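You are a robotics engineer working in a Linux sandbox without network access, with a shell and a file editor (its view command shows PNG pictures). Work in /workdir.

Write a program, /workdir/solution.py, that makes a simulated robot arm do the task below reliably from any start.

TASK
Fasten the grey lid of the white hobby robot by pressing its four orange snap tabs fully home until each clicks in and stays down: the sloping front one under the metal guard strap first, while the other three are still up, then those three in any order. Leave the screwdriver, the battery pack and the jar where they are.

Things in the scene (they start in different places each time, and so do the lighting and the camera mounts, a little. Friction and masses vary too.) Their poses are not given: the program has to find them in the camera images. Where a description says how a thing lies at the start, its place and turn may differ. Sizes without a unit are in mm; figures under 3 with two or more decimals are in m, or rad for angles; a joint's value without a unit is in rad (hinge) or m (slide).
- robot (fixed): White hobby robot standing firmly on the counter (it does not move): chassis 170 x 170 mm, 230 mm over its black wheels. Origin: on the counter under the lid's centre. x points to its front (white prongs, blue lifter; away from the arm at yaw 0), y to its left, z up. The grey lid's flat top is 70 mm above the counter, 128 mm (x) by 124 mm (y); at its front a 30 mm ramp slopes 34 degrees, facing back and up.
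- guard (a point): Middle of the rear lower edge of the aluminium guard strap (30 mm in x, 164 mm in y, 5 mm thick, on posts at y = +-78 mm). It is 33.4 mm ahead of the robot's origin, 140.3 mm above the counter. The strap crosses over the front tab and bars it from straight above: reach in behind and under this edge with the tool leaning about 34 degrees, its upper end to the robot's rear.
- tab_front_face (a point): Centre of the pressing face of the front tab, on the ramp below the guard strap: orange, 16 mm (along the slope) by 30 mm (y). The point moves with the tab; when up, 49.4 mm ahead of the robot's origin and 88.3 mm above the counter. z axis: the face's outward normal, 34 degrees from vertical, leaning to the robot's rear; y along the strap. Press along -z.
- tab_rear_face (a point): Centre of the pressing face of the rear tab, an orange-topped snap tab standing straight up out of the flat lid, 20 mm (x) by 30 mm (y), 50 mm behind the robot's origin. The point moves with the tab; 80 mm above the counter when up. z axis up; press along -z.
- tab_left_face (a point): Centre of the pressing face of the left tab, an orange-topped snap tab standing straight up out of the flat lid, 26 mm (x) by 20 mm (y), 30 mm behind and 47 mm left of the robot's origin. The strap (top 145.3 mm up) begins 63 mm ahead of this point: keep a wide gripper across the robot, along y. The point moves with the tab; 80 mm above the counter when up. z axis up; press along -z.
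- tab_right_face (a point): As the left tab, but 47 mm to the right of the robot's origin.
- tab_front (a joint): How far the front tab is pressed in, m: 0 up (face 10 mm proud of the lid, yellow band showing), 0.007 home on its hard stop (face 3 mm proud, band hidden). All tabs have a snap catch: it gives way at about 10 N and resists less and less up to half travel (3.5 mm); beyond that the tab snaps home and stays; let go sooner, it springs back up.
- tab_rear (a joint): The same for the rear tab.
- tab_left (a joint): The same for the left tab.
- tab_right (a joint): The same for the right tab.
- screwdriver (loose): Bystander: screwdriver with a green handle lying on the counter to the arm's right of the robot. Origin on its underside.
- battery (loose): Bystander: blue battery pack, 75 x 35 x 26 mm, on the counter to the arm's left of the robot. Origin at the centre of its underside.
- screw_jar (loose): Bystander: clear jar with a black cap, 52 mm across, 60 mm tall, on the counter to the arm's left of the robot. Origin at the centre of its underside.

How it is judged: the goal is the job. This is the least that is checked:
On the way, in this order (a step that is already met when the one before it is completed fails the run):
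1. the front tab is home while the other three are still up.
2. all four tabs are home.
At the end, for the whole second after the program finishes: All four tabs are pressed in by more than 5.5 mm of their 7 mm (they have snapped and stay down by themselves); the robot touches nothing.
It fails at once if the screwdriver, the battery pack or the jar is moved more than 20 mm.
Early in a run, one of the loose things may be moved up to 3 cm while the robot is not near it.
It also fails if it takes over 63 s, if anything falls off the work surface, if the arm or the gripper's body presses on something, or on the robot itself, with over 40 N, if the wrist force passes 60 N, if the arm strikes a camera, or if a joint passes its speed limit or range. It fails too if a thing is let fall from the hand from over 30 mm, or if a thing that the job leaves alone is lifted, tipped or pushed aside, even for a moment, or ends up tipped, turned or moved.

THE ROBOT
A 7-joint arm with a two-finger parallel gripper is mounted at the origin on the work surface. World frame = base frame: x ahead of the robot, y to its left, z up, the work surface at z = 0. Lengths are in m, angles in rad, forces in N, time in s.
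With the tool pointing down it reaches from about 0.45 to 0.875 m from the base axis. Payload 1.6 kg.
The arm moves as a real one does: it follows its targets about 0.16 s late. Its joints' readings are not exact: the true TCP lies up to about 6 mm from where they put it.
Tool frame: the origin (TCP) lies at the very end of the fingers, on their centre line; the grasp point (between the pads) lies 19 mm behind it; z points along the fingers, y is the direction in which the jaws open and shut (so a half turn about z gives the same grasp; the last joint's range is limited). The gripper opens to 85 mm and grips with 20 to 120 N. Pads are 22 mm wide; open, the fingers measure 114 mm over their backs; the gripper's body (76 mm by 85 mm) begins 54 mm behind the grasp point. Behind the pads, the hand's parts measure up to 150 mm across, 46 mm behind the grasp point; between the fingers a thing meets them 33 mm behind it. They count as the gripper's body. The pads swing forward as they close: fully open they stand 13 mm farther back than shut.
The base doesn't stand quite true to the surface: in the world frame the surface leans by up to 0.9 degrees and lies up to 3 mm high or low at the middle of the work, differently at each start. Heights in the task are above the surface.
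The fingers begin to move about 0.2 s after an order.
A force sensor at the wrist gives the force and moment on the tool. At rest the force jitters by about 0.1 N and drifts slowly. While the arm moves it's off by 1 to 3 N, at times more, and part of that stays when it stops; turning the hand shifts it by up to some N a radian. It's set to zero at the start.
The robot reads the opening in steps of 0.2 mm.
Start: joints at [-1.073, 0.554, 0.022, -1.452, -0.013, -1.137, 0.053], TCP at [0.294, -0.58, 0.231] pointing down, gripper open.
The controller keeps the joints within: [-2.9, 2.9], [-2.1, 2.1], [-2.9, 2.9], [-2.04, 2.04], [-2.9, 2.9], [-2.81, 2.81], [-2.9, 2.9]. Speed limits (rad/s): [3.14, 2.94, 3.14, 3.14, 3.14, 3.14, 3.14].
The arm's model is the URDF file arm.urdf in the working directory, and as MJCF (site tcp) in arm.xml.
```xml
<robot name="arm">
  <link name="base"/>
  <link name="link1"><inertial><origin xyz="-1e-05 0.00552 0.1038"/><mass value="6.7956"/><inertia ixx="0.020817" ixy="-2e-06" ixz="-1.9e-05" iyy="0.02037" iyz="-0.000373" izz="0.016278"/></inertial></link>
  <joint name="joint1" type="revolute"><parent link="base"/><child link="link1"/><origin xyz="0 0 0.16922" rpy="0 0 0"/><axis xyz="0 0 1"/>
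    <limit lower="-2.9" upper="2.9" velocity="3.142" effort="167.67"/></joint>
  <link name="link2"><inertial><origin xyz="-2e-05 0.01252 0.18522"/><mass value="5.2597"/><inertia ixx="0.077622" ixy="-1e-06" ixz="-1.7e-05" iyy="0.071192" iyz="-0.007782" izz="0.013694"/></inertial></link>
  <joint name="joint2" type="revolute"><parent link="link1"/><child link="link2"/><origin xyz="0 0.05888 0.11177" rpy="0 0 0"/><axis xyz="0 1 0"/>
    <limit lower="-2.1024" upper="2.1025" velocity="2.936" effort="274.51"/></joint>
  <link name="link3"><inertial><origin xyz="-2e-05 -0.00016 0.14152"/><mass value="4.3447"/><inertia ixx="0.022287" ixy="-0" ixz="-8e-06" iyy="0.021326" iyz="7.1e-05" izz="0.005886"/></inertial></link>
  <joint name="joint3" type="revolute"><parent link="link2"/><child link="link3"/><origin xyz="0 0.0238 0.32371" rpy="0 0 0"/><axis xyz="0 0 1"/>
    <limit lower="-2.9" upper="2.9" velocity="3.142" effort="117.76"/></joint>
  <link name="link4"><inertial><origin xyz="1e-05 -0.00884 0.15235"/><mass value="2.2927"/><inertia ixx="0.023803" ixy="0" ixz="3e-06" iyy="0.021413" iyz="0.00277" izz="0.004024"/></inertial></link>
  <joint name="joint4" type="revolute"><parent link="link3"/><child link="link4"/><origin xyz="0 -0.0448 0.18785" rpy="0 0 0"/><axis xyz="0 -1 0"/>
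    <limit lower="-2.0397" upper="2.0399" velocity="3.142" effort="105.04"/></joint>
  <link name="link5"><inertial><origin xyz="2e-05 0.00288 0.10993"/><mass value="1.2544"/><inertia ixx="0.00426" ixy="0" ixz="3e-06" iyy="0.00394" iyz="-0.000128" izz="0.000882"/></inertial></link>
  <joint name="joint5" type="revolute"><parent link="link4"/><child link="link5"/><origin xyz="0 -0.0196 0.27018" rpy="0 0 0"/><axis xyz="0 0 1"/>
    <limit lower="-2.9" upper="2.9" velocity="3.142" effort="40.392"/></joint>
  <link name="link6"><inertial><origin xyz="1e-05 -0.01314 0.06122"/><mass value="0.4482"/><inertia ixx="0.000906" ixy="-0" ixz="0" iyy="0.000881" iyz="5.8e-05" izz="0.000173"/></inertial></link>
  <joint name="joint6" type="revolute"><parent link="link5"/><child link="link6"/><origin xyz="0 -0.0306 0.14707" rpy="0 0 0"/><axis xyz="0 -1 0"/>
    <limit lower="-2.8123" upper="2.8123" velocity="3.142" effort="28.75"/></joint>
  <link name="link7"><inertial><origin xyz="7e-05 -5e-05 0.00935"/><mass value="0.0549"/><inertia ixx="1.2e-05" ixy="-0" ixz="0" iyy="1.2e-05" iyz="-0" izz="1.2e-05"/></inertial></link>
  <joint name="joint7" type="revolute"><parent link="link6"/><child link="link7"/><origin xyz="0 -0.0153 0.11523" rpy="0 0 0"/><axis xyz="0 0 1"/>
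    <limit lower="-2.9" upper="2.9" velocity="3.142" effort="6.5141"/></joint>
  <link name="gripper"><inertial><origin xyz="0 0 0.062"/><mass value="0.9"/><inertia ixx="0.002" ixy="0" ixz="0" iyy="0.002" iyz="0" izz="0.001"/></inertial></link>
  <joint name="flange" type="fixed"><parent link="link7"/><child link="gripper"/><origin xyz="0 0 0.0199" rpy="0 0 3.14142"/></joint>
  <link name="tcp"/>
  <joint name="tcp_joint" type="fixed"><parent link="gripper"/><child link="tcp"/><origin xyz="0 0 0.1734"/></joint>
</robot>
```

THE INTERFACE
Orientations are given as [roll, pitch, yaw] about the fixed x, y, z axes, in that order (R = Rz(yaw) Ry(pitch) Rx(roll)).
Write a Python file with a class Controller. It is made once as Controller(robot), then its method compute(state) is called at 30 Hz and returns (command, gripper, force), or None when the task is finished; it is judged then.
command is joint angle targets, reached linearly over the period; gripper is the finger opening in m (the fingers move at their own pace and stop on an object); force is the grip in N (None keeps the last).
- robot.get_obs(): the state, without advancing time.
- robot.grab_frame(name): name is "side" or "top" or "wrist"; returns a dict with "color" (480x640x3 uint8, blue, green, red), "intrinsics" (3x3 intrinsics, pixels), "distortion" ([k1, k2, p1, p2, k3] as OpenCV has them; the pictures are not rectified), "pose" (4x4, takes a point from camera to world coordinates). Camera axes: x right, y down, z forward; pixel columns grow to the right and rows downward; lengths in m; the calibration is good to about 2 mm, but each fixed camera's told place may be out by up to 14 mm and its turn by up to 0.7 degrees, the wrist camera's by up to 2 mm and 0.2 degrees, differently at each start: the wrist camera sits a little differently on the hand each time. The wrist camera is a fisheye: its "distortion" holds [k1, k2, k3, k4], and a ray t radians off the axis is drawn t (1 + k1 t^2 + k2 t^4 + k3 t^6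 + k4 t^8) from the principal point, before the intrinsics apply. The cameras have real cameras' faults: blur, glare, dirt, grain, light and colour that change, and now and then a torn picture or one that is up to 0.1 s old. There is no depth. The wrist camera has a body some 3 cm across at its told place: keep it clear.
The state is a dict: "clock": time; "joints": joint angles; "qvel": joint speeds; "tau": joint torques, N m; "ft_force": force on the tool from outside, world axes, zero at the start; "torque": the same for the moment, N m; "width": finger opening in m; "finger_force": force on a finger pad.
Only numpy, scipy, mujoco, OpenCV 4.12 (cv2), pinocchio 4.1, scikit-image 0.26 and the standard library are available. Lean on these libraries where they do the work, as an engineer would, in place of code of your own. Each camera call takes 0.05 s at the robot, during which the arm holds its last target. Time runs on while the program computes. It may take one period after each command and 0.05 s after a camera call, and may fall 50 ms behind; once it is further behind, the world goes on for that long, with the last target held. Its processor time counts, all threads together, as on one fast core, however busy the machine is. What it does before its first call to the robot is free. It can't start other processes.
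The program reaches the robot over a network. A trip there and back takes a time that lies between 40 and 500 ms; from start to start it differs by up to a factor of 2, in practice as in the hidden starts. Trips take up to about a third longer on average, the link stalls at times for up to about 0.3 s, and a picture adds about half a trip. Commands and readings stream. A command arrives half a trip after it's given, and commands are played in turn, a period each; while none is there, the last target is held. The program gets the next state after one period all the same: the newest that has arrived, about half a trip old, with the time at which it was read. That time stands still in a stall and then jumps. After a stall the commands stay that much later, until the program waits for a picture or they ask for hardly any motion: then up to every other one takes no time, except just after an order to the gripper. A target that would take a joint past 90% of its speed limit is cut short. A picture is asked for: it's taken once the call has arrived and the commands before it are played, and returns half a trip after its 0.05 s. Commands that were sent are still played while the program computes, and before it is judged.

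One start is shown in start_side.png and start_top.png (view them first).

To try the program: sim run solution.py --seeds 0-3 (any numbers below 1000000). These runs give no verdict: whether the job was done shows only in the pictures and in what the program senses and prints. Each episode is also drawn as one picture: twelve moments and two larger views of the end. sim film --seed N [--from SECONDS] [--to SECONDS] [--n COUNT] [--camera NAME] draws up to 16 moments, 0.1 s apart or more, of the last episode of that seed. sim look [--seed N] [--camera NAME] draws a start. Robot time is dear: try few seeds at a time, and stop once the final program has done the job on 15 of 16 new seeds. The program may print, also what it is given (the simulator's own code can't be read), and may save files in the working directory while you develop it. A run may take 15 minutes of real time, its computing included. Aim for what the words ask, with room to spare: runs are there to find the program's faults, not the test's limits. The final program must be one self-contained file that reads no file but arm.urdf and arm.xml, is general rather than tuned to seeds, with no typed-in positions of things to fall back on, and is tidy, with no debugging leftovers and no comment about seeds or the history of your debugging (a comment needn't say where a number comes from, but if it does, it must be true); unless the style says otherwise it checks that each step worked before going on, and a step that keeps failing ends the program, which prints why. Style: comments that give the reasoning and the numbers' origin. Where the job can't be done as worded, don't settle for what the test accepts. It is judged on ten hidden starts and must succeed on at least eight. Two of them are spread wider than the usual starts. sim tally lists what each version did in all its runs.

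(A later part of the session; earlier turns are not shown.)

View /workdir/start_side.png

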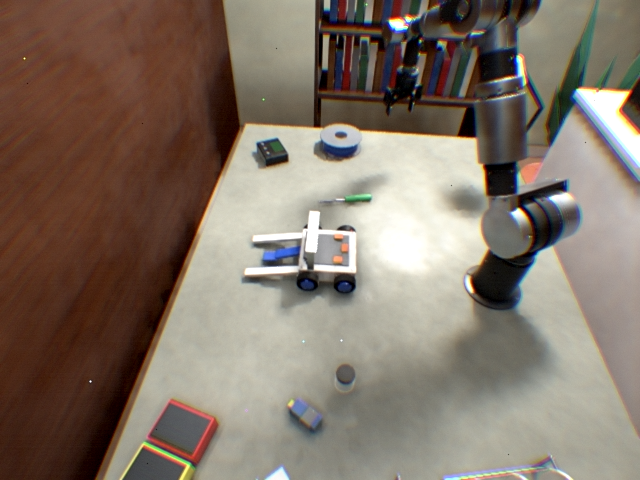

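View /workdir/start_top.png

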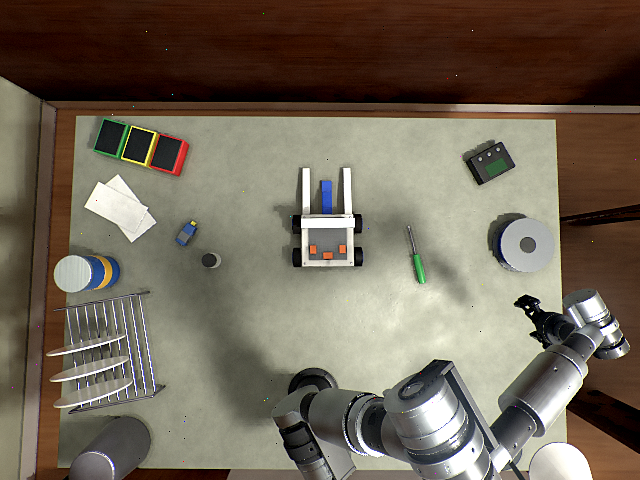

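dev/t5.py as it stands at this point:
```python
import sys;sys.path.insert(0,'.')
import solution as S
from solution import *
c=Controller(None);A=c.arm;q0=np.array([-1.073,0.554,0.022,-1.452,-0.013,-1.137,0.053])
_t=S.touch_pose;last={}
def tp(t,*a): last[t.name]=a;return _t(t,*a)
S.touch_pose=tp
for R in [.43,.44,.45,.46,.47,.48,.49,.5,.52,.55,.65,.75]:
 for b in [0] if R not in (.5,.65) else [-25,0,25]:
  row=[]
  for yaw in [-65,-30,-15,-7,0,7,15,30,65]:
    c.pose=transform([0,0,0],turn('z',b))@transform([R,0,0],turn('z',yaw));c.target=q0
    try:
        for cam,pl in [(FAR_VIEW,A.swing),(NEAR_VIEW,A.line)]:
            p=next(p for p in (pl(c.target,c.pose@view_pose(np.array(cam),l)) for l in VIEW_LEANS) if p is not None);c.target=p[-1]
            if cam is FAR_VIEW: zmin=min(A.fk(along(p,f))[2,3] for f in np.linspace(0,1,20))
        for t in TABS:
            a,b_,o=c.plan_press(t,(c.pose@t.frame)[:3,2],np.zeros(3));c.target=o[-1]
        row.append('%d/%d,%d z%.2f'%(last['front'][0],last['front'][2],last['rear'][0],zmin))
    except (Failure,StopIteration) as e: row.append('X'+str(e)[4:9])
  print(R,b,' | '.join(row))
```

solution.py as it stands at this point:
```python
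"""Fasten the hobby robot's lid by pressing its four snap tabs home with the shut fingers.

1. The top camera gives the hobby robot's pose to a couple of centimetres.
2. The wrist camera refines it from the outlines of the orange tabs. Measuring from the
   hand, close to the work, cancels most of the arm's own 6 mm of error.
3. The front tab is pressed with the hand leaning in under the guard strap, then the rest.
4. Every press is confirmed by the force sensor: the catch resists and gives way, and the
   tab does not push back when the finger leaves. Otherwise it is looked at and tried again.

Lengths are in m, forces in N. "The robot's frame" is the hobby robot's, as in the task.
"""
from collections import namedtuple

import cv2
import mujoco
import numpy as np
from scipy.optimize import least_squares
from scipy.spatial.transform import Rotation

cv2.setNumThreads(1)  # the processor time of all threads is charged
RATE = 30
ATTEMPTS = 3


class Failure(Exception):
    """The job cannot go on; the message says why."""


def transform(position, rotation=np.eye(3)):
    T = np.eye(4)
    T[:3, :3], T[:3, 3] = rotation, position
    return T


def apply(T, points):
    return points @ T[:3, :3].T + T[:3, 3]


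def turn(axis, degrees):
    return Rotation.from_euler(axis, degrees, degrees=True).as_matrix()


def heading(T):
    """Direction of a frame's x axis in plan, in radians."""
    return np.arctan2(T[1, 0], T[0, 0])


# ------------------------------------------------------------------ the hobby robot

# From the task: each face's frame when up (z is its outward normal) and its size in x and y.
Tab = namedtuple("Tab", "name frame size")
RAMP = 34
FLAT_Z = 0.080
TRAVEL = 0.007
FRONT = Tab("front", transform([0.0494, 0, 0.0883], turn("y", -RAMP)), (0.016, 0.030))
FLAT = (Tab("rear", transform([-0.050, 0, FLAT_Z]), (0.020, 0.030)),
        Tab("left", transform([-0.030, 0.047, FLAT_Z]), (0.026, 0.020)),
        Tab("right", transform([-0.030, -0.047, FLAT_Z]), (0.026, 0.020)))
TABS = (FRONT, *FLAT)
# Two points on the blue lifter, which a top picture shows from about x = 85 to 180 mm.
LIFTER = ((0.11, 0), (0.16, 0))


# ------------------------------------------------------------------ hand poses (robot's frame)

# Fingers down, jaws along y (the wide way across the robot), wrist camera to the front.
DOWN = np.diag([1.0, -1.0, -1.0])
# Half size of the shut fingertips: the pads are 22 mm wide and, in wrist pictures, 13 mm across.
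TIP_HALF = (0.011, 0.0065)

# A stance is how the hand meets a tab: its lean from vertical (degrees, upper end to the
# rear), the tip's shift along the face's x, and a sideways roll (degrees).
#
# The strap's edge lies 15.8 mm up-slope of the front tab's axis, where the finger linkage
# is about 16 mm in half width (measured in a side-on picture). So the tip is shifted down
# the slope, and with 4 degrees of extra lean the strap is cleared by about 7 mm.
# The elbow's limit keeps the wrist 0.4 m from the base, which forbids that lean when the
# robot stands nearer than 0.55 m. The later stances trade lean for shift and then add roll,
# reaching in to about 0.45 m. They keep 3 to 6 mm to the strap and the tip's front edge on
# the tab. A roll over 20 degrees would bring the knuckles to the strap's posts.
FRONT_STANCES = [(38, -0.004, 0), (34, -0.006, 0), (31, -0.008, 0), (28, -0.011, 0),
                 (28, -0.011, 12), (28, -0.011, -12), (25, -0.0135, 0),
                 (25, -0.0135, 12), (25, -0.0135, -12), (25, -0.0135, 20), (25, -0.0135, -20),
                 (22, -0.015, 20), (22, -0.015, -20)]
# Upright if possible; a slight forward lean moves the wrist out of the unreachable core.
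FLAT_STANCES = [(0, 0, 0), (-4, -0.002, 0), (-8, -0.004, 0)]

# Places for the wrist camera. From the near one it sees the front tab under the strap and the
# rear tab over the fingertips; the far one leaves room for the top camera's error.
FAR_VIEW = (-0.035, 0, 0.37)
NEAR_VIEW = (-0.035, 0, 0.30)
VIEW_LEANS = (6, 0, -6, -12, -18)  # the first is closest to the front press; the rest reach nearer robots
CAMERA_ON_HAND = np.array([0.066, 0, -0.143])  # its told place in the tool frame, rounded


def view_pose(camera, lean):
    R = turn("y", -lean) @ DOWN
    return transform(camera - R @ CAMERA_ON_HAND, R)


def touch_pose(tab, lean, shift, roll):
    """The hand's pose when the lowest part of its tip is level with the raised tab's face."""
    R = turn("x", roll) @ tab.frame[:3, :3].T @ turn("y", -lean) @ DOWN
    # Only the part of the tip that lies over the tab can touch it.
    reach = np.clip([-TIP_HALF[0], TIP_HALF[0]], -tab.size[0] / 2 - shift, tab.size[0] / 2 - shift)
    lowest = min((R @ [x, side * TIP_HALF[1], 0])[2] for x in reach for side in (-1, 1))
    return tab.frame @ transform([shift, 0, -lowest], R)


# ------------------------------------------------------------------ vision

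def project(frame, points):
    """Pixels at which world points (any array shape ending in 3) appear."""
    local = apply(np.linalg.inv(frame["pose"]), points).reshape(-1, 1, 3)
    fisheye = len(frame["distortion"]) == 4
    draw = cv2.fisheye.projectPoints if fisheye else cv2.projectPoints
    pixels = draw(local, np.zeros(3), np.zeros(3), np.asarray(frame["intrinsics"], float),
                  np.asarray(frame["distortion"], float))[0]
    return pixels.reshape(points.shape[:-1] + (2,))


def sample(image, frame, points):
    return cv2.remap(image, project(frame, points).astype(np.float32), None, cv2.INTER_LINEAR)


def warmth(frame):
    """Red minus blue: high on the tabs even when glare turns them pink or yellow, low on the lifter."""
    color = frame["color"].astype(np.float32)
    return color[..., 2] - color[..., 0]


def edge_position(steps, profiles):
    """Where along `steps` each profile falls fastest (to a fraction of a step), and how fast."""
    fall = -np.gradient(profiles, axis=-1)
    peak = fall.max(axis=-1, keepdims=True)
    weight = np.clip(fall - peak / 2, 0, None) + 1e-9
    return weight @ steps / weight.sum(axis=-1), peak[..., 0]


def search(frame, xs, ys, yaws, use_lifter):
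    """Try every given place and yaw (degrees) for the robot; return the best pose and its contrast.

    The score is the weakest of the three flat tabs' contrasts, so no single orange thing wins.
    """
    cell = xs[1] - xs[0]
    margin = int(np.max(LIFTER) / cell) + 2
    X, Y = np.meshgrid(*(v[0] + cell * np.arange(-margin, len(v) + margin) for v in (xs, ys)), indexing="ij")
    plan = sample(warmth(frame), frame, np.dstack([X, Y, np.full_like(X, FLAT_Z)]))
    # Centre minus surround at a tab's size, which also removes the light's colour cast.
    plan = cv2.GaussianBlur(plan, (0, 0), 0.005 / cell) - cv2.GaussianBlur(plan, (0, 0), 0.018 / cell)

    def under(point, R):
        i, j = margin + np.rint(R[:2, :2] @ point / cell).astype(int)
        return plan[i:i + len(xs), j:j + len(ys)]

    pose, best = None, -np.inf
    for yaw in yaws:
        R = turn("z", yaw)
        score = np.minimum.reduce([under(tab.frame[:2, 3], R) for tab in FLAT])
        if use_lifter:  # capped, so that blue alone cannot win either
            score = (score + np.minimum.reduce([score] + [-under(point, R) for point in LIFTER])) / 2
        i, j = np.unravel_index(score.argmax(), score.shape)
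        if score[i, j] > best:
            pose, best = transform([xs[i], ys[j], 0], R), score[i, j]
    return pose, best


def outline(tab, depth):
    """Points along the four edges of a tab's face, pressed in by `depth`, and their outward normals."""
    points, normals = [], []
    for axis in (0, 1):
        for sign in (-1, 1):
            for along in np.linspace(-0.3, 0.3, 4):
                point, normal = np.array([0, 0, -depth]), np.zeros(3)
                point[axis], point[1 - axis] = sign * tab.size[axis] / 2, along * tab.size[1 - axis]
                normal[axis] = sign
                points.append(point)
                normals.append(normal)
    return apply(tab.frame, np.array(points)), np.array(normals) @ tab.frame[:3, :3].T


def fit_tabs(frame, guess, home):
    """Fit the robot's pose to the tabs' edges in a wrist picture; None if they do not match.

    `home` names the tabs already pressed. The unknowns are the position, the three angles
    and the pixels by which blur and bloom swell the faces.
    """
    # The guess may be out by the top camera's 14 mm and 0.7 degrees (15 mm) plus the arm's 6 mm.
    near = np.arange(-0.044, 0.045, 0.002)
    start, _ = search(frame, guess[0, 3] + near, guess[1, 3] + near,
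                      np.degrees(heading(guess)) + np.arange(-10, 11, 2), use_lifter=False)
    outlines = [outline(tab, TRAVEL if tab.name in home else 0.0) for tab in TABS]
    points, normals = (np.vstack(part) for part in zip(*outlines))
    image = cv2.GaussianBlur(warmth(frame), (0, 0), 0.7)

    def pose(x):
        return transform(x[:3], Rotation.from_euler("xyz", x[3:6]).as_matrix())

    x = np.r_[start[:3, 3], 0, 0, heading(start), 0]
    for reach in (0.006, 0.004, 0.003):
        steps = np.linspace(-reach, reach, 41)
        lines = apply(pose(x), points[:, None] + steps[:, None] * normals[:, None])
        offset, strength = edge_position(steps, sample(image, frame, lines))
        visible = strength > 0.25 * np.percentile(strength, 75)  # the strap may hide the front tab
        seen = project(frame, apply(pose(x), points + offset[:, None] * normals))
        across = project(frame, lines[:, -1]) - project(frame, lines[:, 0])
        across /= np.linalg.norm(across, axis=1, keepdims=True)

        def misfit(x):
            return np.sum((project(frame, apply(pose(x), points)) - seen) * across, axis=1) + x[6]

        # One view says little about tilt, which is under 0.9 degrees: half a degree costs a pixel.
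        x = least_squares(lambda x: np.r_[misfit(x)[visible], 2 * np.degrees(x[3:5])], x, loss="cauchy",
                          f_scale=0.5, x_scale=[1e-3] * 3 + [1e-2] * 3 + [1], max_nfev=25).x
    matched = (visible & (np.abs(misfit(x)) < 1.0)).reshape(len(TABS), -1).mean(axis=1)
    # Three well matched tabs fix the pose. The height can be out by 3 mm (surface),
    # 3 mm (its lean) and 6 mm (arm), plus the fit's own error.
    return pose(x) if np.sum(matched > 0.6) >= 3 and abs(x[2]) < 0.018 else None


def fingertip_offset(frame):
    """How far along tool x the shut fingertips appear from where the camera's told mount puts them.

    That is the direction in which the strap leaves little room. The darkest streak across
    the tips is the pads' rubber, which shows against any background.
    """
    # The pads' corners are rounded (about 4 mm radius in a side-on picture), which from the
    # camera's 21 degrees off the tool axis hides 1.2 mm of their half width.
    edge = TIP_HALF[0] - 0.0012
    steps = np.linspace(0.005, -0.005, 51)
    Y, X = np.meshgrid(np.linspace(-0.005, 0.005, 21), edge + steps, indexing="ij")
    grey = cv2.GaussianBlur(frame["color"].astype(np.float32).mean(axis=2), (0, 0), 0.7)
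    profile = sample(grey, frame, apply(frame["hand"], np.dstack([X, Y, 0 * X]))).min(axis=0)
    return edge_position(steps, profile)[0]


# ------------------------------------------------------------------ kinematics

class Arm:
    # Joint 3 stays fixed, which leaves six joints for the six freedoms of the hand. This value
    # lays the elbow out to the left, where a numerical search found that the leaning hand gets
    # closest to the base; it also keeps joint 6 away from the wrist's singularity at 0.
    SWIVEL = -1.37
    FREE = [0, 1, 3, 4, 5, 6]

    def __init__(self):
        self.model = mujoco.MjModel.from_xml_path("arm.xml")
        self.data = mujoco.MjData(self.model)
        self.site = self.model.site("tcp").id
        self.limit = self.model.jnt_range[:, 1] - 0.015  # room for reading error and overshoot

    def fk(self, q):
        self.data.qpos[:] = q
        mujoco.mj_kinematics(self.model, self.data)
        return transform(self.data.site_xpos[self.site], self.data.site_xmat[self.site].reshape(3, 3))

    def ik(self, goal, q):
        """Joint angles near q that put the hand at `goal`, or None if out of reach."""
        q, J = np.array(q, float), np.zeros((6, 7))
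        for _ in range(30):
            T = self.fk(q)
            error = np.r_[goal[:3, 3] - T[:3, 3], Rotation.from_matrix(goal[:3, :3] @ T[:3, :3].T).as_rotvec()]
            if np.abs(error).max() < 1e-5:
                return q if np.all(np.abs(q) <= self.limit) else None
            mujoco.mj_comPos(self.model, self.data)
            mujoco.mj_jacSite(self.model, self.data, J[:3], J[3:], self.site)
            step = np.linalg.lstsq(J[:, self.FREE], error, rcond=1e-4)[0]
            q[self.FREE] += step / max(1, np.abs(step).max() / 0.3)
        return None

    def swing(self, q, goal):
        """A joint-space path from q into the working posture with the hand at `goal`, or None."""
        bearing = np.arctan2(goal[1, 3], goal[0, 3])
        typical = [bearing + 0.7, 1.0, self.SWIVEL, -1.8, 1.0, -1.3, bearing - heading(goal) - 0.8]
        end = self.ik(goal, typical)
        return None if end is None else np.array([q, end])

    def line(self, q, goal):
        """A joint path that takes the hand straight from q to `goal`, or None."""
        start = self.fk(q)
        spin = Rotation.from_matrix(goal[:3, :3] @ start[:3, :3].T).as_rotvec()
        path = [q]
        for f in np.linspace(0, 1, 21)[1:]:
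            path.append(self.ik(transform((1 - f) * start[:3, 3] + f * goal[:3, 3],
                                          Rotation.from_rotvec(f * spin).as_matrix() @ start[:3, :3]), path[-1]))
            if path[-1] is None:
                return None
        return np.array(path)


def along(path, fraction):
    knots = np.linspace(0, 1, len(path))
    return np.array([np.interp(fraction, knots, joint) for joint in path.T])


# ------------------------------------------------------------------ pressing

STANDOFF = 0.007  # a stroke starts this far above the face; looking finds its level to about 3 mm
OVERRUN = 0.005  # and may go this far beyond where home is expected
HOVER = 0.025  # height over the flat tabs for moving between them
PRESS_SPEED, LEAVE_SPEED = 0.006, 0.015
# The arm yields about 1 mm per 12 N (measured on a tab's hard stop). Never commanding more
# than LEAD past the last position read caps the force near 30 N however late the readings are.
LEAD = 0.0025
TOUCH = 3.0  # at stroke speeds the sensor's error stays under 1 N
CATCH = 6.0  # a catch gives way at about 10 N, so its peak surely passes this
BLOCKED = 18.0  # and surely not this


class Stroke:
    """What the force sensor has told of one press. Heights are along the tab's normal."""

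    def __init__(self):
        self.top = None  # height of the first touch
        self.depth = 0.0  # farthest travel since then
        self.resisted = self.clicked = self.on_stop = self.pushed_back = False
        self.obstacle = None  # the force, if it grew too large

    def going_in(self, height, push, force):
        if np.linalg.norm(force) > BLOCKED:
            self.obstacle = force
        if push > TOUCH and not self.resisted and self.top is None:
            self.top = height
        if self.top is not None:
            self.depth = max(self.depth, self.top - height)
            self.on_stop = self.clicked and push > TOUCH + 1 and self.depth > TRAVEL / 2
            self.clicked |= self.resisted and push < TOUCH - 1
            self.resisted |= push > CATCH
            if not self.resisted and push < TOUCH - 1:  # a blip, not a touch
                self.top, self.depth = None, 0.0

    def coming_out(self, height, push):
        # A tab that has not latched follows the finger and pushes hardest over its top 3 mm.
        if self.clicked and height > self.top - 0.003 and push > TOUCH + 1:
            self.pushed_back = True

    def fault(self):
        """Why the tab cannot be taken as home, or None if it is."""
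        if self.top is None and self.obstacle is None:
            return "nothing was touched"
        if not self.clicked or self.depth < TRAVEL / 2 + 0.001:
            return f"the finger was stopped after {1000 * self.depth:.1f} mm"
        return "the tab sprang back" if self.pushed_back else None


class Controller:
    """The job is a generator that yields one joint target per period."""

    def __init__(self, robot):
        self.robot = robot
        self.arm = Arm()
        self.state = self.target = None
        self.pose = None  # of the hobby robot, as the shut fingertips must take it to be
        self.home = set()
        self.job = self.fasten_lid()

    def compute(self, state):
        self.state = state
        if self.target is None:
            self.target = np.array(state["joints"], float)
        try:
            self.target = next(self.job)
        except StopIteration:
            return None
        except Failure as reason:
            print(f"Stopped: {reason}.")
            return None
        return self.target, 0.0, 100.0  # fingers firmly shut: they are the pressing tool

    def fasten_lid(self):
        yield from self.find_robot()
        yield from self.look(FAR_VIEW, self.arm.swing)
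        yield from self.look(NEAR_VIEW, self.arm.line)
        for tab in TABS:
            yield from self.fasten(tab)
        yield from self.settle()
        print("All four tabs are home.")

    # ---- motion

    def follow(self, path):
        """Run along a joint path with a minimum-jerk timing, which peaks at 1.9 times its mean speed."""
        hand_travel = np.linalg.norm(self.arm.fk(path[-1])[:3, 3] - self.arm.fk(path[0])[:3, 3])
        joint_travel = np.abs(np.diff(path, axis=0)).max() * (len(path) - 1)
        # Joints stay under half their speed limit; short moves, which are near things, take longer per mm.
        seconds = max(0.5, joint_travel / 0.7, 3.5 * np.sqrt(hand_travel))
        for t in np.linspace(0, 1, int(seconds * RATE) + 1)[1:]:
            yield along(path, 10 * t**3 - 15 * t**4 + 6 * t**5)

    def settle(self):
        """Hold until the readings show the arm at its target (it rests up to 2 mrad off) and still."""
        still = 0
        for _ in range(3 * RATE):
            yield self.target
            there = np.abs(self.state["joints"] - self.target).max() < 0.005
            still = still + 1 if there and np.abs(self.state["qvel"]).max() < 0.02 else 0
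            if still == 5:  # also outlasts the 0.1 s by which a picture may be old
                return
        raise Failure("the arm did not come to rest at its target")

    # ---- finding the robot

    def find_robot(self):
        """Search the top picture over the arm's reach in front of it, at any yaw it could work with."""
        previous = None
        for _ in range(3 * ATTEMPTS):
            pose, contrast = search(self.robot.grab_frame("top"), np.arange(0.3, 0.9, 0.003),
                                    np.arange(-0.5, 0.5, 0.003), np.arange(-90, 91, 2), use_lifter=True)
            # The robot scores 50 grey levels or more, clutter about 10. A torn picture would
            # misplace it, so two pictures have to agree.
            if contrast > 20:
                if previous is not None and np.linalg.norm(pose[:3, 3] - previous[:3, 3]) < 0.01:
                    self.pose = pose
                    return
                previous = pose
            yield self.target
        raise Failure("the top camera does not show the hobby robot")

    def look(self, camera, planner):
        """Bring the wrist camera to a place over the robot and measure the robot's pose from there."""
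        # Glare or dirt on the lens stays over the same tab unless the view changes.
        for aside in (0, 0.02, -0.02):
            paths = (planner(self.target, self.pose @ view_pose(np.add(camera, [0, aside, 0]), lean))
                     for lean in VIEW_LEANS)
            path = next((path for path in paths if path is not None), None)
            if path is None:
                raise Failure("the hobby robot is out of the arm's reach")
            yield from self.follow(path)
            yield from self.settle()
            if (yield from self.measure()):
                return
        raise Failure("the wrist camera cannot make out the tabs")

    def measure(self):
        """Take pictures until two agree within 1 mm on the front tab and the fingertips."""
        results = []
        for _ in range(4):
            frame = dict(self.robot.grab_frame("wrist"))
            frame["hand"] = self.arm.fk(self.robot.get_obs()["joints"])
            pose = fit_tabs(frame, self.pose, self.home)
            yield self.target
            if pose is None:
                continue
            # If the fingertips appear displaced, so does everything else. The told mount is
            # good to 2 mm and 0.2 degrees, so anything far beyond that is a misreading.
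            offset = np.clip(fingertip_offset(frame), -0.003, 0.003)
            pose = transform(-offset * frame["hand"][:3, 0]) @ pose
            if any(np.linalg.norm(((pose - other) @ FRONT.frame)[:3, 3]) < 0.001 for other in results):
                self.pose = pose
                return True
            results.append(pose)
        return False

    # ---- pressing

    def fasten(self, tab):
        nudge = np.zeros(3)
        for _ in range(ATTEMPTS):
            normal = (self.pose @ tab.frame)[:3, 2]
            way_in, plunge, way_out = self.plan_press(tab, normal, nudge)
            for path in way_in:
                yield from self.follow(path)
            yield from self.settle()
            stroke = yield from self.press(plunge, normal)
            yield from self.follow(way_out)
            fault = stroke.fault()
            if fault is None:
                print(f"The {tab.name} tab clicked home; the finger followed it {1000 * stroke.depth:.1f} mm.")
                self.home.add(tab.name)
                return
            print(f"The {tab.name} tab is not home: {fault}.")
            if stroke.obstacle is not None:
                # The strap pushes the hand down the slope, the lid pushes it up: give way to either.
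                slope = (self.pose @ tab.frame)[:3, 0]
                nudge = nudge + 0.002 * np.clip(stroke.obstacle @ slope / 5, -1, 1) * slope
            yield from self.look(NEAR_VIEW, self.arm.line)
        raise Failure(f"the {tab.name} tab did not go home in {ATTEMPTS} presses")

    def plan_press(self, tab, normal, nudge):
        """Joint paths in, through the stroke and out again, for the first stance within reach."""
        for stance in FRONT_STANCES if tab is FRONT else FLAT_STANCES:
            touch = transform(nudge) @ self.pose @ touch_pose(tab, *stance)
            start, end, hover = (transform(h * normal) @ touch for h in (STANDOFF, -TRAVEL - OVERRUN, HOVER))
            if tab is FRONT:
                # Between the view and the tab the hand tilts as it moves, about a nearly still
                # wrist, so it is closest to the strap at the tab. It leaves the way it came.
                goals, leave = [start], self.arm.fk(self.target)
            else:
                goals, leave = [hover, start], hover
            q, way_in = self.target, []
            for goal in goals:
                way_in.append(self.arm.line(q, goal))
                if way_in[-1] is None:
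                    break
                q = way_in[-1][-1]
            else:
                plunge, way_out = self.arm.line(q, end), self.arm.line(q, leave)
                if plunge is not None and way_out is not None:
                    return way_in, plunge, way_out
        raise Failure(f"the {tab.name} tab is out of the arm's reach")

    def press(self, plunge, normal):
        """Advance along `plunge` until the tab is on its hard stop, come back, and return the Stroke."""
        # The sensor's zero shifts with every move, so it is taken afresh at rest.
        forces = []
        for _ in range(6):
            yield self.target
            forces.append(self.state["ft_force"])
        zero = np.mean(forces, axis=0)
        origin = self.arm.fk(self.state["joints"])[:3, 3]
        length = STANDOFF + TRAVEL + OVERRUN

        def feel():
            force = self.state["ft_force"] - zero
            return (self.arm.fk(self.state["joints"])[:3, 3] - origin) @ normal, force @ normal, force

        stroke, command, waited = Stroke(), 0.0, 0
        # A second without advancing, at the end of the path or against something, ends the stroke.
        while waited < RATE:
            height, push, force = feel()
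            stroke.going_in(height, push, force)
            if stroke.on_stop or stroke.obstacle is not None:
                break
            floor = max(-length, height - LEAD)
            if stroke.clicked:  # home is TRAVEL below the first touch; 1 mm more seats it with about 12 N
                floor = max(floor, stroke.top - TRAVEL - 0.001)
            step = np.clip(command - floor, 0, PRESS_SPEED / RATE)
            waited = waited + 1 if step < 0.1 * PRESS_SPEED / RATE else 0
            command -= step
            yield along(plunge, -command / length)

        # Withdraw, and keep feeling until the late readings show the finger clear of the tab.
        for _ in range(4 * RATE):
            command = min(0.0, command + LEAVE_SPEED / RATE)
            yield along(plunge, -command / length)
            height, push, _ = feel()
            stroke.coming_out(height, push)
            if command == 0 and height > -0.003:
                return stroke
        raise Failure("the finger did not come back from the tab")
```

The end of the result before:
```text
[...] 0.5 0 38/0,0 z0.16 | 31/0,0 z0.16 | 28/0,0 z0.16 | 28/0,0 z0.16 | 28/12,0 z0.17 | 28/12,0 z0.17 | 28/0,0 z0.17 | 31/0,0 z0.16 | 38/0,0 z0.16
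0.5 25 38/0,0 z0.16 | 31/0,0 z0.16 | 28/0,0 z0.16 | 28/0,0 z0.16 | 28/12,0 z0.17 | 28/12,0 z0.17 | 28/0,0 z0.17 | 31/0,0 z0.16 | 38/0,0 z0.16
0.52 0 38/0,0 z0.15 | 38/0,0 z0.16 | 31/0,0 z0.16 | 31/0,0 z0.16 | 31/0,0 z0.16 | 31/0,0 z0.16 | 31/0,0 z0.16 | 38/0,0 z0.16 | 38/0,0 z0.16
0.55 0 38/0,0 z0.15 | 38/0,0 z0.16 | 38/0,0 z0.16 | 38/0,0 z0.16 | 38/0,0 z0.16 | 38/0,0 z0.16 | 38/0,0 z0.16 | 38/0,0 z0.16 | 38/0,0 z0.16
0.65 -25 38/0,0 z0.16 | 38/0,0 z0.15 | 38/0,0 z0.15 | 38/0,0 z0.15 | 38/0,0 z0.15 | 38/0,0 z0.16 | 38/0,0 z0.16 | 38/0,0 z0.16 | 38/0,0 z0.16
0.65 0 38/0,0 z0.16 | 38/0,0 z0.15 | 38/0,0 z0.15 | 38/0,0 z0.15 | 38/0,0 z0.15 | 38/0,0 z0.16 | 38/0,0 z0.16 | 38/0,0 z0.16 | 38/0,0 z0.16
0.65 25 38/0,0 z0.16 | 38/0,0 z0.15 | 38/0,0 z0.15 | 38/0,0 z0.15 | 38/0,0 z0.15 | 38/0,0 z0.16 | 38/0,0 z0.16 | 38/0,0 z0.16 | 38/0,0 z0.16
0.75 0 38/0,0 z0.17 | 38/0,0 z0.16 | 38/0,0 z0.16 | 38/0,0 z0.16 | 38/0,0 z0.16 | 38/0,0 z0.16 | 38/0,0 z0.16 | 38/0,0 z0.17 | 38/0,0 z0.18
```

```bash
cd /workdir; python - <<'E'
s=open('solution.py').read()
a=s.index('    def swing(');b=s.index('    def line(')
s=s[:a]+'''    def swing(self, q, goal):
        """A joint path from q into the working posture with the hand at `goal`, or None."""
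        bearing = np.arctan2(goal[1, 3], goal[0, 3])
        typical = [bearing + 0.7, 1.0, self.SWIVEL, -1.8, 1.0, -1.3, bearing - heading(goal) - 0.8]
        end = self.ik(goal, typical)
        if end is None:
            return None
        # Plain joint interpolation would sag to the strap's height on the way, so the hand is held up.
        path = []
        for between, z in zip(np.linspace(q, end, 41), np.linspace(self.fk(q)[2, 3], goal[2, 3], 41)):
            T = self.fk(between)
            T[2, 3] = z
            path.append(self.ik(T, between))
        return None if any(knot is None for knot in path) else np.array(path)

'''+s[b:]
s=s.replace("    # Joint 3 stays fixed, which","    # Joint 3 stays fixed during the work, which").replace("""which leaves six joints for the six freedoms of the hand. This value
    # lays""","""which leaves six joints for the hand's six freedoms.
    # This value lays""").replace("""the elbow out to the left, where a numerical search found that the leaning hand gets
    # closest to the base; it also keeps joint 6 away from the wrist's singularity at 0.""","""the elbow out to the left, where a numerical search found that the leaning
    # hand gets closest to the base; it also keeps joint 6 away from the wrist's singularity at 0.""")
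open('solution.py','w').write(s)
E
python dev/t5.py | cut -c1-170
cat > dev/t6.py <<'E'
import sys;sys.path.insert(0,'.')
from solution import *
# hand model, mm behind tip -> half x, half y
zz=np.arange(0,150,1.);hx=np.interp(zz,[0,38,40,45,100,101],[11,11,13.5,14,19.5,38]);hy=np.interp(zz,[0,5,6,38,55,90,105,120],[6.5,6.5,12,17,32,62,63,43])
P=[]
for z,a,b in zip(zz,hx,hy):
    for y in np.linspace(-b,b,41):
        w=a if abs(y)<(38 if z<=100 else 43) else min(a,14)
        if 86<z<=100 and abs(y)<30: w=30
        P+= [[w,y,-z],[-w,y,-z]]
P=np.array(P)/1e3
def box(Q,lo,hi): return 1e3*np.linalg.norm(np.maximum(0,np.maximum(lo-Q,Q-hi)),axis=1).min()
for st in FRONT_STANCES:
    r=[]
    for h in [.007,0,-.004,-.007]:
        Q=apply(transform(h*FRONT.frame[:3,2])@touch_pose(FRONT,*st),P);Qa=Q.copy();Qa[:,1]=abs(Q[:,1])
        r.append([box(Q,np.array([.0334,-.082,.1403]),np.array([.0634,.082,.1453])),box(Qa,np.array([.0334,.074,0]),np.array([.0634,.082,.1453])),1e3*(Q[:,2].min()-.07)])
    print(st,'strap,post,lid',np.min(r,0).round(1))
E
python dev/t6.py
```

```text
0.43 0 28/0,0 z0.22 | 25/-20,-4 z0.23 | Xfront | Xfront | Xfront | Xfront | 22/20,-4 z0.23 | 25/12,-4 z0.23 | Xleft 
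0.44 0 38/0,0 z0.22 | 25/-12,0 z0.22 | 25/-20,0 z0.23 | Xfront | Xfront | 22/20,-4 z0.23 | 25/20,0 z0.23 | 28/12,0 z0.22 | 38/0,0 z0.22
0.45 0 38/0,0 z0.22 | 28/-12,0 z0.22 | 25/-20,0 z0.22 | 22/-20,0 z0.23 | Xfront | 22/20,0 z0.23 | 25/20,0 z0.22 | 28/12,0 z0.22 | 38/0,0 z0.22
0.46 0 38/0,0 z0.22 | 28/-12,0 z0.22 | 25/-12,0 z0.22 | 25/-20,0 z0.22 | 22/20,0 z0.22 | 25/20,0 z0.22 | 25/12,0 z0.22 | 28/12,0 z0.22 | 38/0,0 z0.22
0.47 0 38/0,0 z0.22 | 28/-12,0 z0.22 | 28/-12,0 z0.22 | 25/-20,0 z0.22 | 22/20,0 z0.22 | 25/20,0 z0.22 | 28/12,0 z0.22 | 28/12,0 z0.22 | 38/0,0 z0.22
0.48 0 38/0,0 z0.22 | 28/-12,0 z0.22 | 28/-12,0 z0.22 | 25/-12,0 z0.22 | 25/-12,0 z0.22 | 25/12,0 z0.22 | 28/12,0 z0.22 | 28/12,0 z0.22 | 38/0,0 z0.22
0.49 0 38/0,0 z0.22 | 28/0,0 z0.22 | 28/-12,0 z0.22 | 28/-12,0 z0.22 | 25/0,0 z0.22 | 28/12,0 z0.22 | 28/12,0 z0.22 | 28/0,0 z0.22 | 38/0,0 z0.22
0.5 -25 38/0,0 z0.22 | 31/0,0 z0.22 | 28/0,0 z0.22 | 28/0,0 z0.22 | 28/12,0 z0.22 | 28/12,0 z0.22 | 28/0,0 z0.22 | 31/0,0 z0.22 | 38/0,0 z0.22
0.5 0 38/0,0 z0.22 | 31/0,0 z0.22 | 28/0,0 z0.22 | 28/0,0 z0.22 | 28/12,0 z0.22 | 28/12,0 z0.22 | 28/0,0 z0.22 | 31/0,0 z0.22 | 38/0,0 z0.22
0.5 25 38/0,0 z0.22 | 31/0,0 z0.22 | 28/0,0 z0.22 | 28/0,0 z0.22 | 28/12,0 z0.22 | 28/12,0 z0.22 | 28/0,0 z0.22 | 31/0,0 z0.22 | 38/0,0 z0.22
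0.52 0 38/0,0 z0.22 | 38/0,0 z0.22 | 31/0,0 z0.22 | 31/0,0 z0.22 | 31/0,0 z0.22 | 31/0,0 z0.22 | 31/0,0 z0.22 | 38/0,0 z0.22 | 38/0,0 z0.22
0.55 0 38/0,0 z0.22 | 38/0,0 z0.22 | 38/0,0 z0.22 | 38/0,0 z0.22 | 38/0,0 z0.22 | 38/0,0 z0.22 | 38/0,0 z0.22 | 38/0,0 z0.22 | 38/0,0 z0.22
0.65 -25 38/0,0 z0.22 | 38/0,0 z0.22 | 38/0,0 z0.22 | 38/0,0 z0.22 | 38/0,0 z0.22 | 38/0,0 z0.22 | 38/0,0 z0.22 | 38/0,0 z0.22 | 38/0,0 z0.22
0.65 0 38/0,0 z0.22 | 38/0,0 z0.22 | 38/0,0 z0.22 | 38/0,0 z0.22 | 38/0,0 z0.22 | 38/0,0 z0.22 | 38/0,0 z0.22 | 38/0,0 z0.22 | 38/0,0 z0.22
0.65 25 38/0,0 z0.22 | 38/0,0 z0.22 | 38/0,0 z0.22 | 38/0,0 z0.22 | 38/0,0 z0.22 | 38/0,0 z0.22 | 38/0,0 z0.22 | 38/0,0 z0.22 | 38/0,0 z0.22
0.75 0 38/0,0 z0.22 | 38/0,0 z0.22 | 38/0,0 z0.22 | 38/0,0 z0.22 | 38/0,0 z0.22 | 38/0,0 z0.22 | 38/0,0 z0.22 | 38/0,0 z0.22 | 38/0,0 z0.22
(38, -0.004, 0) strap,post,lid [ 8.6 30.7  3.7]
(34, -0.006, 0) strap,post,lid [ 6.4 28.6  3. ]
(31, -0.008, 0) strap,post,lid [ 5.2 27.7  2.8]
(28, -0.011, 0) strap,post,lid [ 5.1 27.   2.1]
(28, -0.011, 12) strap,post,lid [ 3.5 10.   2.1]
(28, -0.011, -12) strap,post,lid [ 3.5 10.   2.1]
(25, -0.0135, 0) strap,post,lid [ 4.4 26.2  1.7]
(25, -0.0135, 12) strap,post,lid [2.3 8.5 1.7]
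(25, -0.0135, -12) strap,post,lid [2.3 8.5 1.7]
(25, -0.0135, 20) strap,post,lid [0.5 1.3 1.6]
(25, -0.0135, -20) strap,post,lid [0.5 1.3 1.6]
(22, -0.015, 20) strap,post,lid [0.  0.  1.7]
(22, -0.015, -20) strap,post,lid [0.  0.  1.7]
```

```bash
cd /workdir; cat > dev/t7.py <<'E'
import sys;sys.path.insert(0,'.')
from solution import *
import itertools
src=open('dev/t6.py').read();exec(src[src.index('zz='):src.index('for st in')]);A=Arm()
def tp(lean,shift,roll,twist):
    R=turn('x',roll)@FRONT.frame[:3,:3].T@turn('y',-lean)@turn('z',twist)@DOWN
    C=np.array([[a*.011,b*.0065,0] for a in(-1,1) for b in (-1,1)])@R.T
    k=C[:,2].argmin();return FRONT.frame@transform([shift,0,-C[k,2]],R),C[k,0]+shift,C[k,1]
def cl(T):
    r=[]
    for h in [0,-.004,-.007]:
        Q=apply(transform(h*FRONT.frame[:3,2])@T,P);Qa=Q.copy();Qa[:,1]=abs(Q[:,1])
        r.append([box(Q,np.array([.0334,-.082,.1403]),np.array([.0634,.082,.1453])),box(Qa,np.array([.0334,.074,0]),np.array([.0634,.082,.1453])),1e3*(Q[:,2].min()-.07)])
    return np.min(r,0)
def rmin(T):
    T=transform(.007*FRONT.frame[:3,2])@T;q=np.array([.6,1.25,-1.37,-1.9,1.8,-1.4,-1.5]);lo,hi=.4,.6
    for _ in range(8):
        m=(lo+hi)/2
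        if A.ik(transform([m,0,0])@T,q) is None: lo=m
        else: hi=m
    return hi
out=[]
for lean,roll,tw,sh in itertools.product([22,25,28,31],[0,12,20,26,32],[0,10,20,30],[-.008,-.010,-.012,-.0135]):
    if roll==0 and tw: continue
    for s in (1,-1):
        T,uc,yc=tp(lean,sh,roll,s*tw);c=cl(T)
        if c[0]>3.3 and c[1]>4 and c[2]>1.3 and -.004<uc: out.append((round(rmin(T),3),lean,sh,roll,s*tw,c.round(1),round(uc*1e3,1),round(yc*1e3,1)))
for o in sorted(out,key=lambda o:o[0])[:60]:print(*o)
E
python dev/t7.py
```

```text
0.487 25 -0.0135 0 0 [ 4.4 26.2  1.7] -2.6 6.5
0.487 25 -0.0135 0 0 [ 4.4 26.2  1.7] -2.6 6.5
0.495 28 -0.012 12 0 [ 4.4 10.7  1.5] -1.1 -6.1
0.495 28 -0.012 12 0 [ 4.4 10.7  1.5] -1.1 -6.1
0.495 31 -0.01 20 0 [4.9 5.1 1.7] 1.0 -5.9
0.495 31 -0.01 20 0 [4.9 5.1 1.7] 1.0 -5.9
0.496 31 -0.01 20 -10 [ 3.7 11.5  2.2] -0.3 -7.6
0.501 28 -0.01 0 0 [ 4.1 26.8  2.7] 0.9 6.5
0.501 28 -0.01 0 0 [ 4.1 26.8  2.7] 0.9 6.5
0.502 28 -0.012 0 0 [ 6.  27.3  1.6] -1.1 6.5
0.502 28 -0.012 0 0 [ 6.  27.3  1.6] -1.1 6.5
0.508 31 -0.008 12 0 [ 4.1 11.1  2.8] 3.0 -6.2
0.508 31 -0.008 12 0 [ 4.1 11.1  2.8] 3.0 -6.2
0.509 31 -0.01 12 0 [ 6.  12.6  1.7] 1.0 -6.2
0.509 31 -0.01 12 0 [ 6.  12.6  1.7] 1.0 -6.2
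0.515 31 -0.008 0 0 [ 5.2 27.7  2.8] 3.0 6.5
0.515 31 -0.008 0 0 [ 5.2 27.7  2.8] 3.0 6.5
0.516 31 -0.01 0 0 [ 7.2 28.4  1.7] 1.0 6.5
0.516 31 -0.01 0 0 [ 7.2 28.4  1.7] 1.0 6.5
```

```bash
cd /workdir; python - <<'E'
s=open('solution.py').read()
a=s.index('FRONT_STANCES = ');b=s.index('# Upright if')
s=s[:a]+'''FRONT_STANCES = [(38, -0.004, 0), (34, -0.006, 0), (31, -0.0085, 0), (28, -0.011, 0),
                 (28, -0.012, 12), (28, -0.012, -12), (25, -0.0135, 0),
                 (25, -0.0145, 12), (25, -0.0145, -12), (22, -0.0155, 0),
                 (25, -0.015, 20), (25, -0.015, -20), (22, -0.016, 18), (22, -0.016, -18)]
'''+s[b:]
open('solution.py','w').write(s)
E
python dev/t6.py; python dev/wrap.py; sim run devrun.py --seeds 72;sim run devrun.py --seeds 65
```

```text
(38, -0.004, 0) strap,post,lid [ 8.6 30.7  3.7]
(34, -0.006, 0) strap,post,lid [ 6.4 28.6  3. ]
(31, -0.0085, 0) strap,post,lid [ 5.7 27.8  2.6]
(28, -0.011, 0) strap,post,lid [ 5.1 27.   2.1]
(28, -0.012, 12) strap,post,lid [ 4.4 10.7  1.5]
(28, -0.012, -12) strap,post,lid [ 4.4 10.7  1.5]
(25, -0.0135, 0) strap,post,lid [ 4.4 26.2  1.7]
(25, -0.0145, 12) strap,post,lid [3.3 9.2 1.1]
(25, -0.0145, -12) strap,post,lid [3.3 9.2 1.1]
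(22, -0.0155, 0) strap,post,lid [ 3.1 25.2  1.6]
(25, -0.015, 20) strap,post,lid [2.  2.5 0.7]
(25, -0.015, -20) strap,post,lid [2.  2.5 0.7]
(22, -0.016, 18) strap,post,lid [0.  1.4 1.1]
(22, -0.016, -18) strap,post,lid [0.  1.4 1.1]
seed 72: ran (32.7 s, 0.07 s of it while the program computed)
  peaks (forces smoothed over 0.04 s; joint_speed as a share of its limit): {'wrist_N': 16.31, 'joint_speed': 0.42}
  printed:
     top [ 0.546 -0.035] -6 60
     top [ 0.546 -0.035] -6 59
     fit (array([ 0.5303, -0.0363, -0.002 ]), 0.532, -8.46) tip -0.24
     fit (array([ 0.5303, -0.0363, -0.002 ]), 0.532, -8.45) tip -0.24
     fit (array([ 0.5306, -0.0364, -0.0024]), 0.532, -8.38) tip -0.19
     fit (array([ 0.5306, -0.0365, -0.0021]), 0.532, -8.39) tip -0.22
     t11.1 (34, -0.006, 0) touch err -0.8 stop True peak(u,y,n) [ 0.9  1.4 16.8]
    The front tab clicked home; the finger followed it 7.1 mm.
     t17.9 (0, 0, 0) touch err 0.3 stop True peak(u,y,n) [-1.3  1.6 13.9]
    The rear tab clicked home; the finger followed it 7.1 mm.
     t24.1 (0, 0, 0) touch err -0.0 stop True peak(u,y,n) [-1.2  1.1 13. ]
    The left tab clicked home; the finger followed it 7.1 mm.
     t30.4 (0, 0, 0) touch err 0.4 stop True peak(u,y,n) [-1.2  1.3 12.7]
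    The right tab clicked home; the finger followed it 7.1 mm.
    All four tabs are home.
    dev/log_0.pkl
seed 72 drawn, picture: /workdir/pics/film_4_72.png
1 run
seed 65: ran (32.57 s, 0.07 s of it while the program computed)
  peaks (forces smoothed over 0.04 s; joint_speed as a share of its limit): {'wrist_N': 13.93, 'joint_speed': 0.42}
  printed:
     top [0.48  0.016] -14 78
     top [0.48  0.022] -12 74
     fit (array([ 0.4694,  0.0125, -0.0022]), 0.47, -12.74) tip -1.36
     fit (array([ 0.4694,  0.0125, -0.0022]), 0.47, -12.75) tip -1.36
     fit (array([ 0.4698,  0.0126, -0.0032]), 0.47, -12.7) tip -1.34
     fit (array([ 0.4698,  0.0126, -0.0031]), 0.47, -12.7) tip -1.42
     t11.7 (25, -0.0145, -12) touch err -1.5 stop True peak(u,y,n) [ 2.1  2.3 13.8]
    The front tab clicked home; the finger followed it 7.2 mm.
     t18.5 (0, 0, 0) touch err 1.0 stop True peak(u,y,n) [ 0.   0.7 15.3]
    The rear tab clicked home; the finger followed it 7.1 mm.
     t24.3 (0, 0, 0) touch err 0.7 stop True peak(u,y,n) [ 0.2  0.3 13.9]
    The left tab clicked home; the finger followed it 7.1 mm.
     t30.3 (0, 0, 0) touch err 1.1 stop True peak(u,y,n) [ 0.2  0.7 14.7]
    The right tab clicked home; the finger followed it 7.1 mm.
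    All four tabs are home.
    dev/log_1.pkl
seed 65 drawn, picture: /workdir/pics/film_5_65.png
1 run
```

View /workdir/pics/film_5_65.png

```bash
cd /workdir; cat > dev/t8.py <<'E'
import sys;sys.path.insert(0,'.')
from solution import *
import pickle
ims=[]
for n in sys.argv[1:]:
    L=pickle.load(open(f'dev/log_{n}.pkl','rb'));f,P,H=L['front'];g=L['frames'][-1][0]
    off=np.clip(fingertip_offset(g),-.003,.003)
    f=dict(f);f['pose']=transform(-off*H[:3,0])@f['pose']
    I=cv2.resize(f['color'][150:390,200:460],None,fx=3,fy=3,interpolation=cv2.INTER_CUBIC)
    for x,z,c in [(.0334,.1453,(0,0,255)),(.0334,.1403,(0,255,0)),(.0634,.1453,(0,0,255))]:
        for p in project(f,apply(P,np.array([[x,y,z] for y in np.linspace(-.082,.082,15)]))):
            cv2.circle(I,tuple(np.rint((p-[200,150]+.5)*3-.5).astype(int)),2,c,-1)
    ims.append(I)
    q=np.array([s['joints'] for s,_ in L['st']]);print(n,np.abs(q).max(0).round(3))
cv2.imwrite('m.png',np.hstack(ims))
E
python dev/t8.py 0 1
```

View /workdir/m.png

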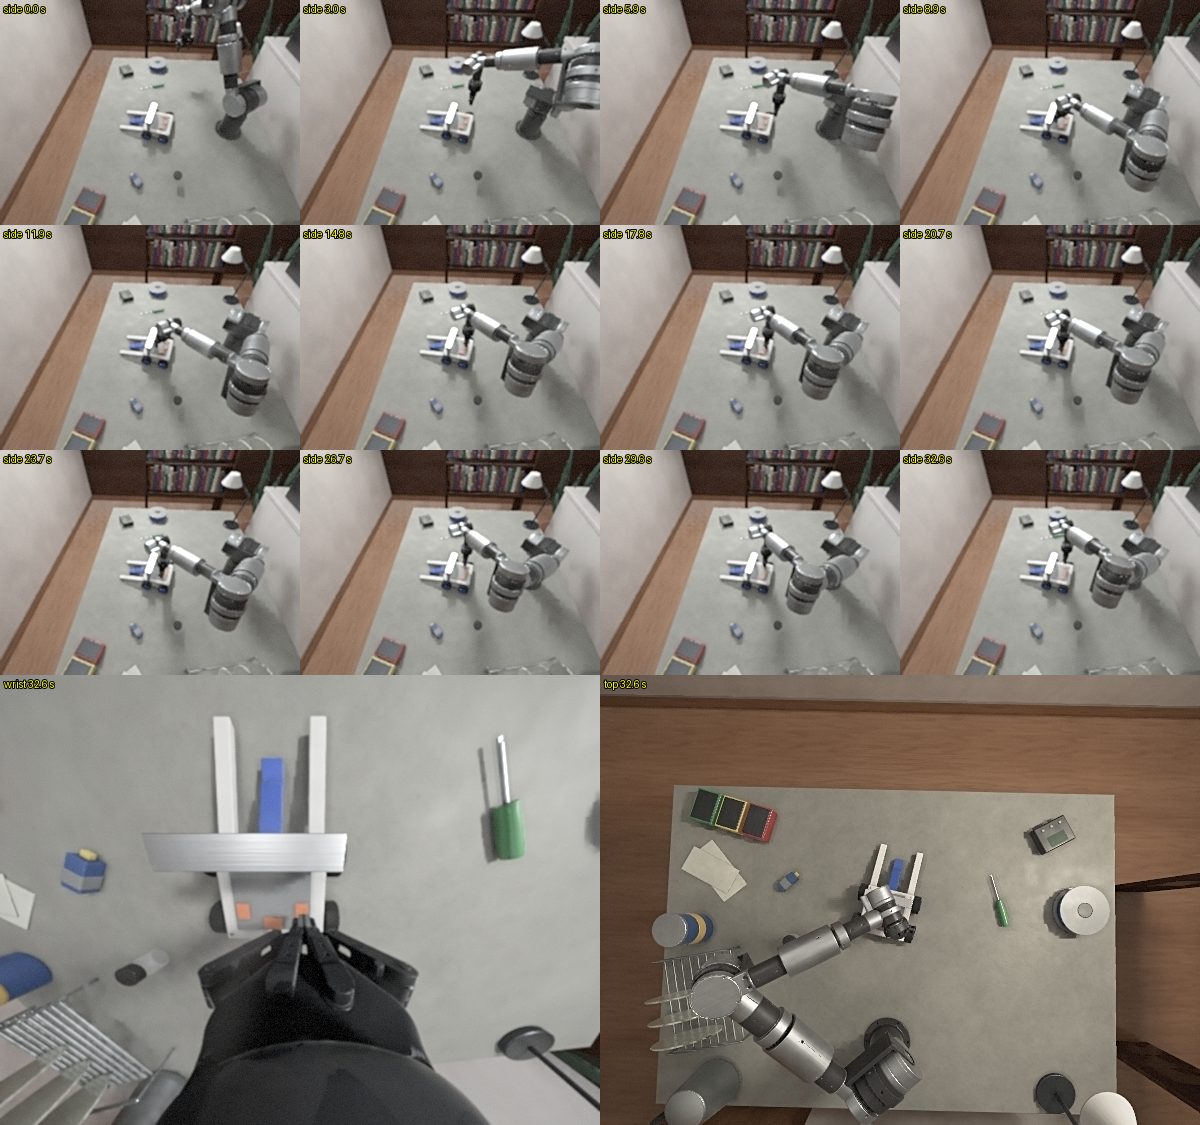

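```text
0 [1.073 1.307 1.372 2.014 2.007 1.337 1.333]
1 [1.093 1.322 1.371 2.01  1.57  1.301 0.929]
```

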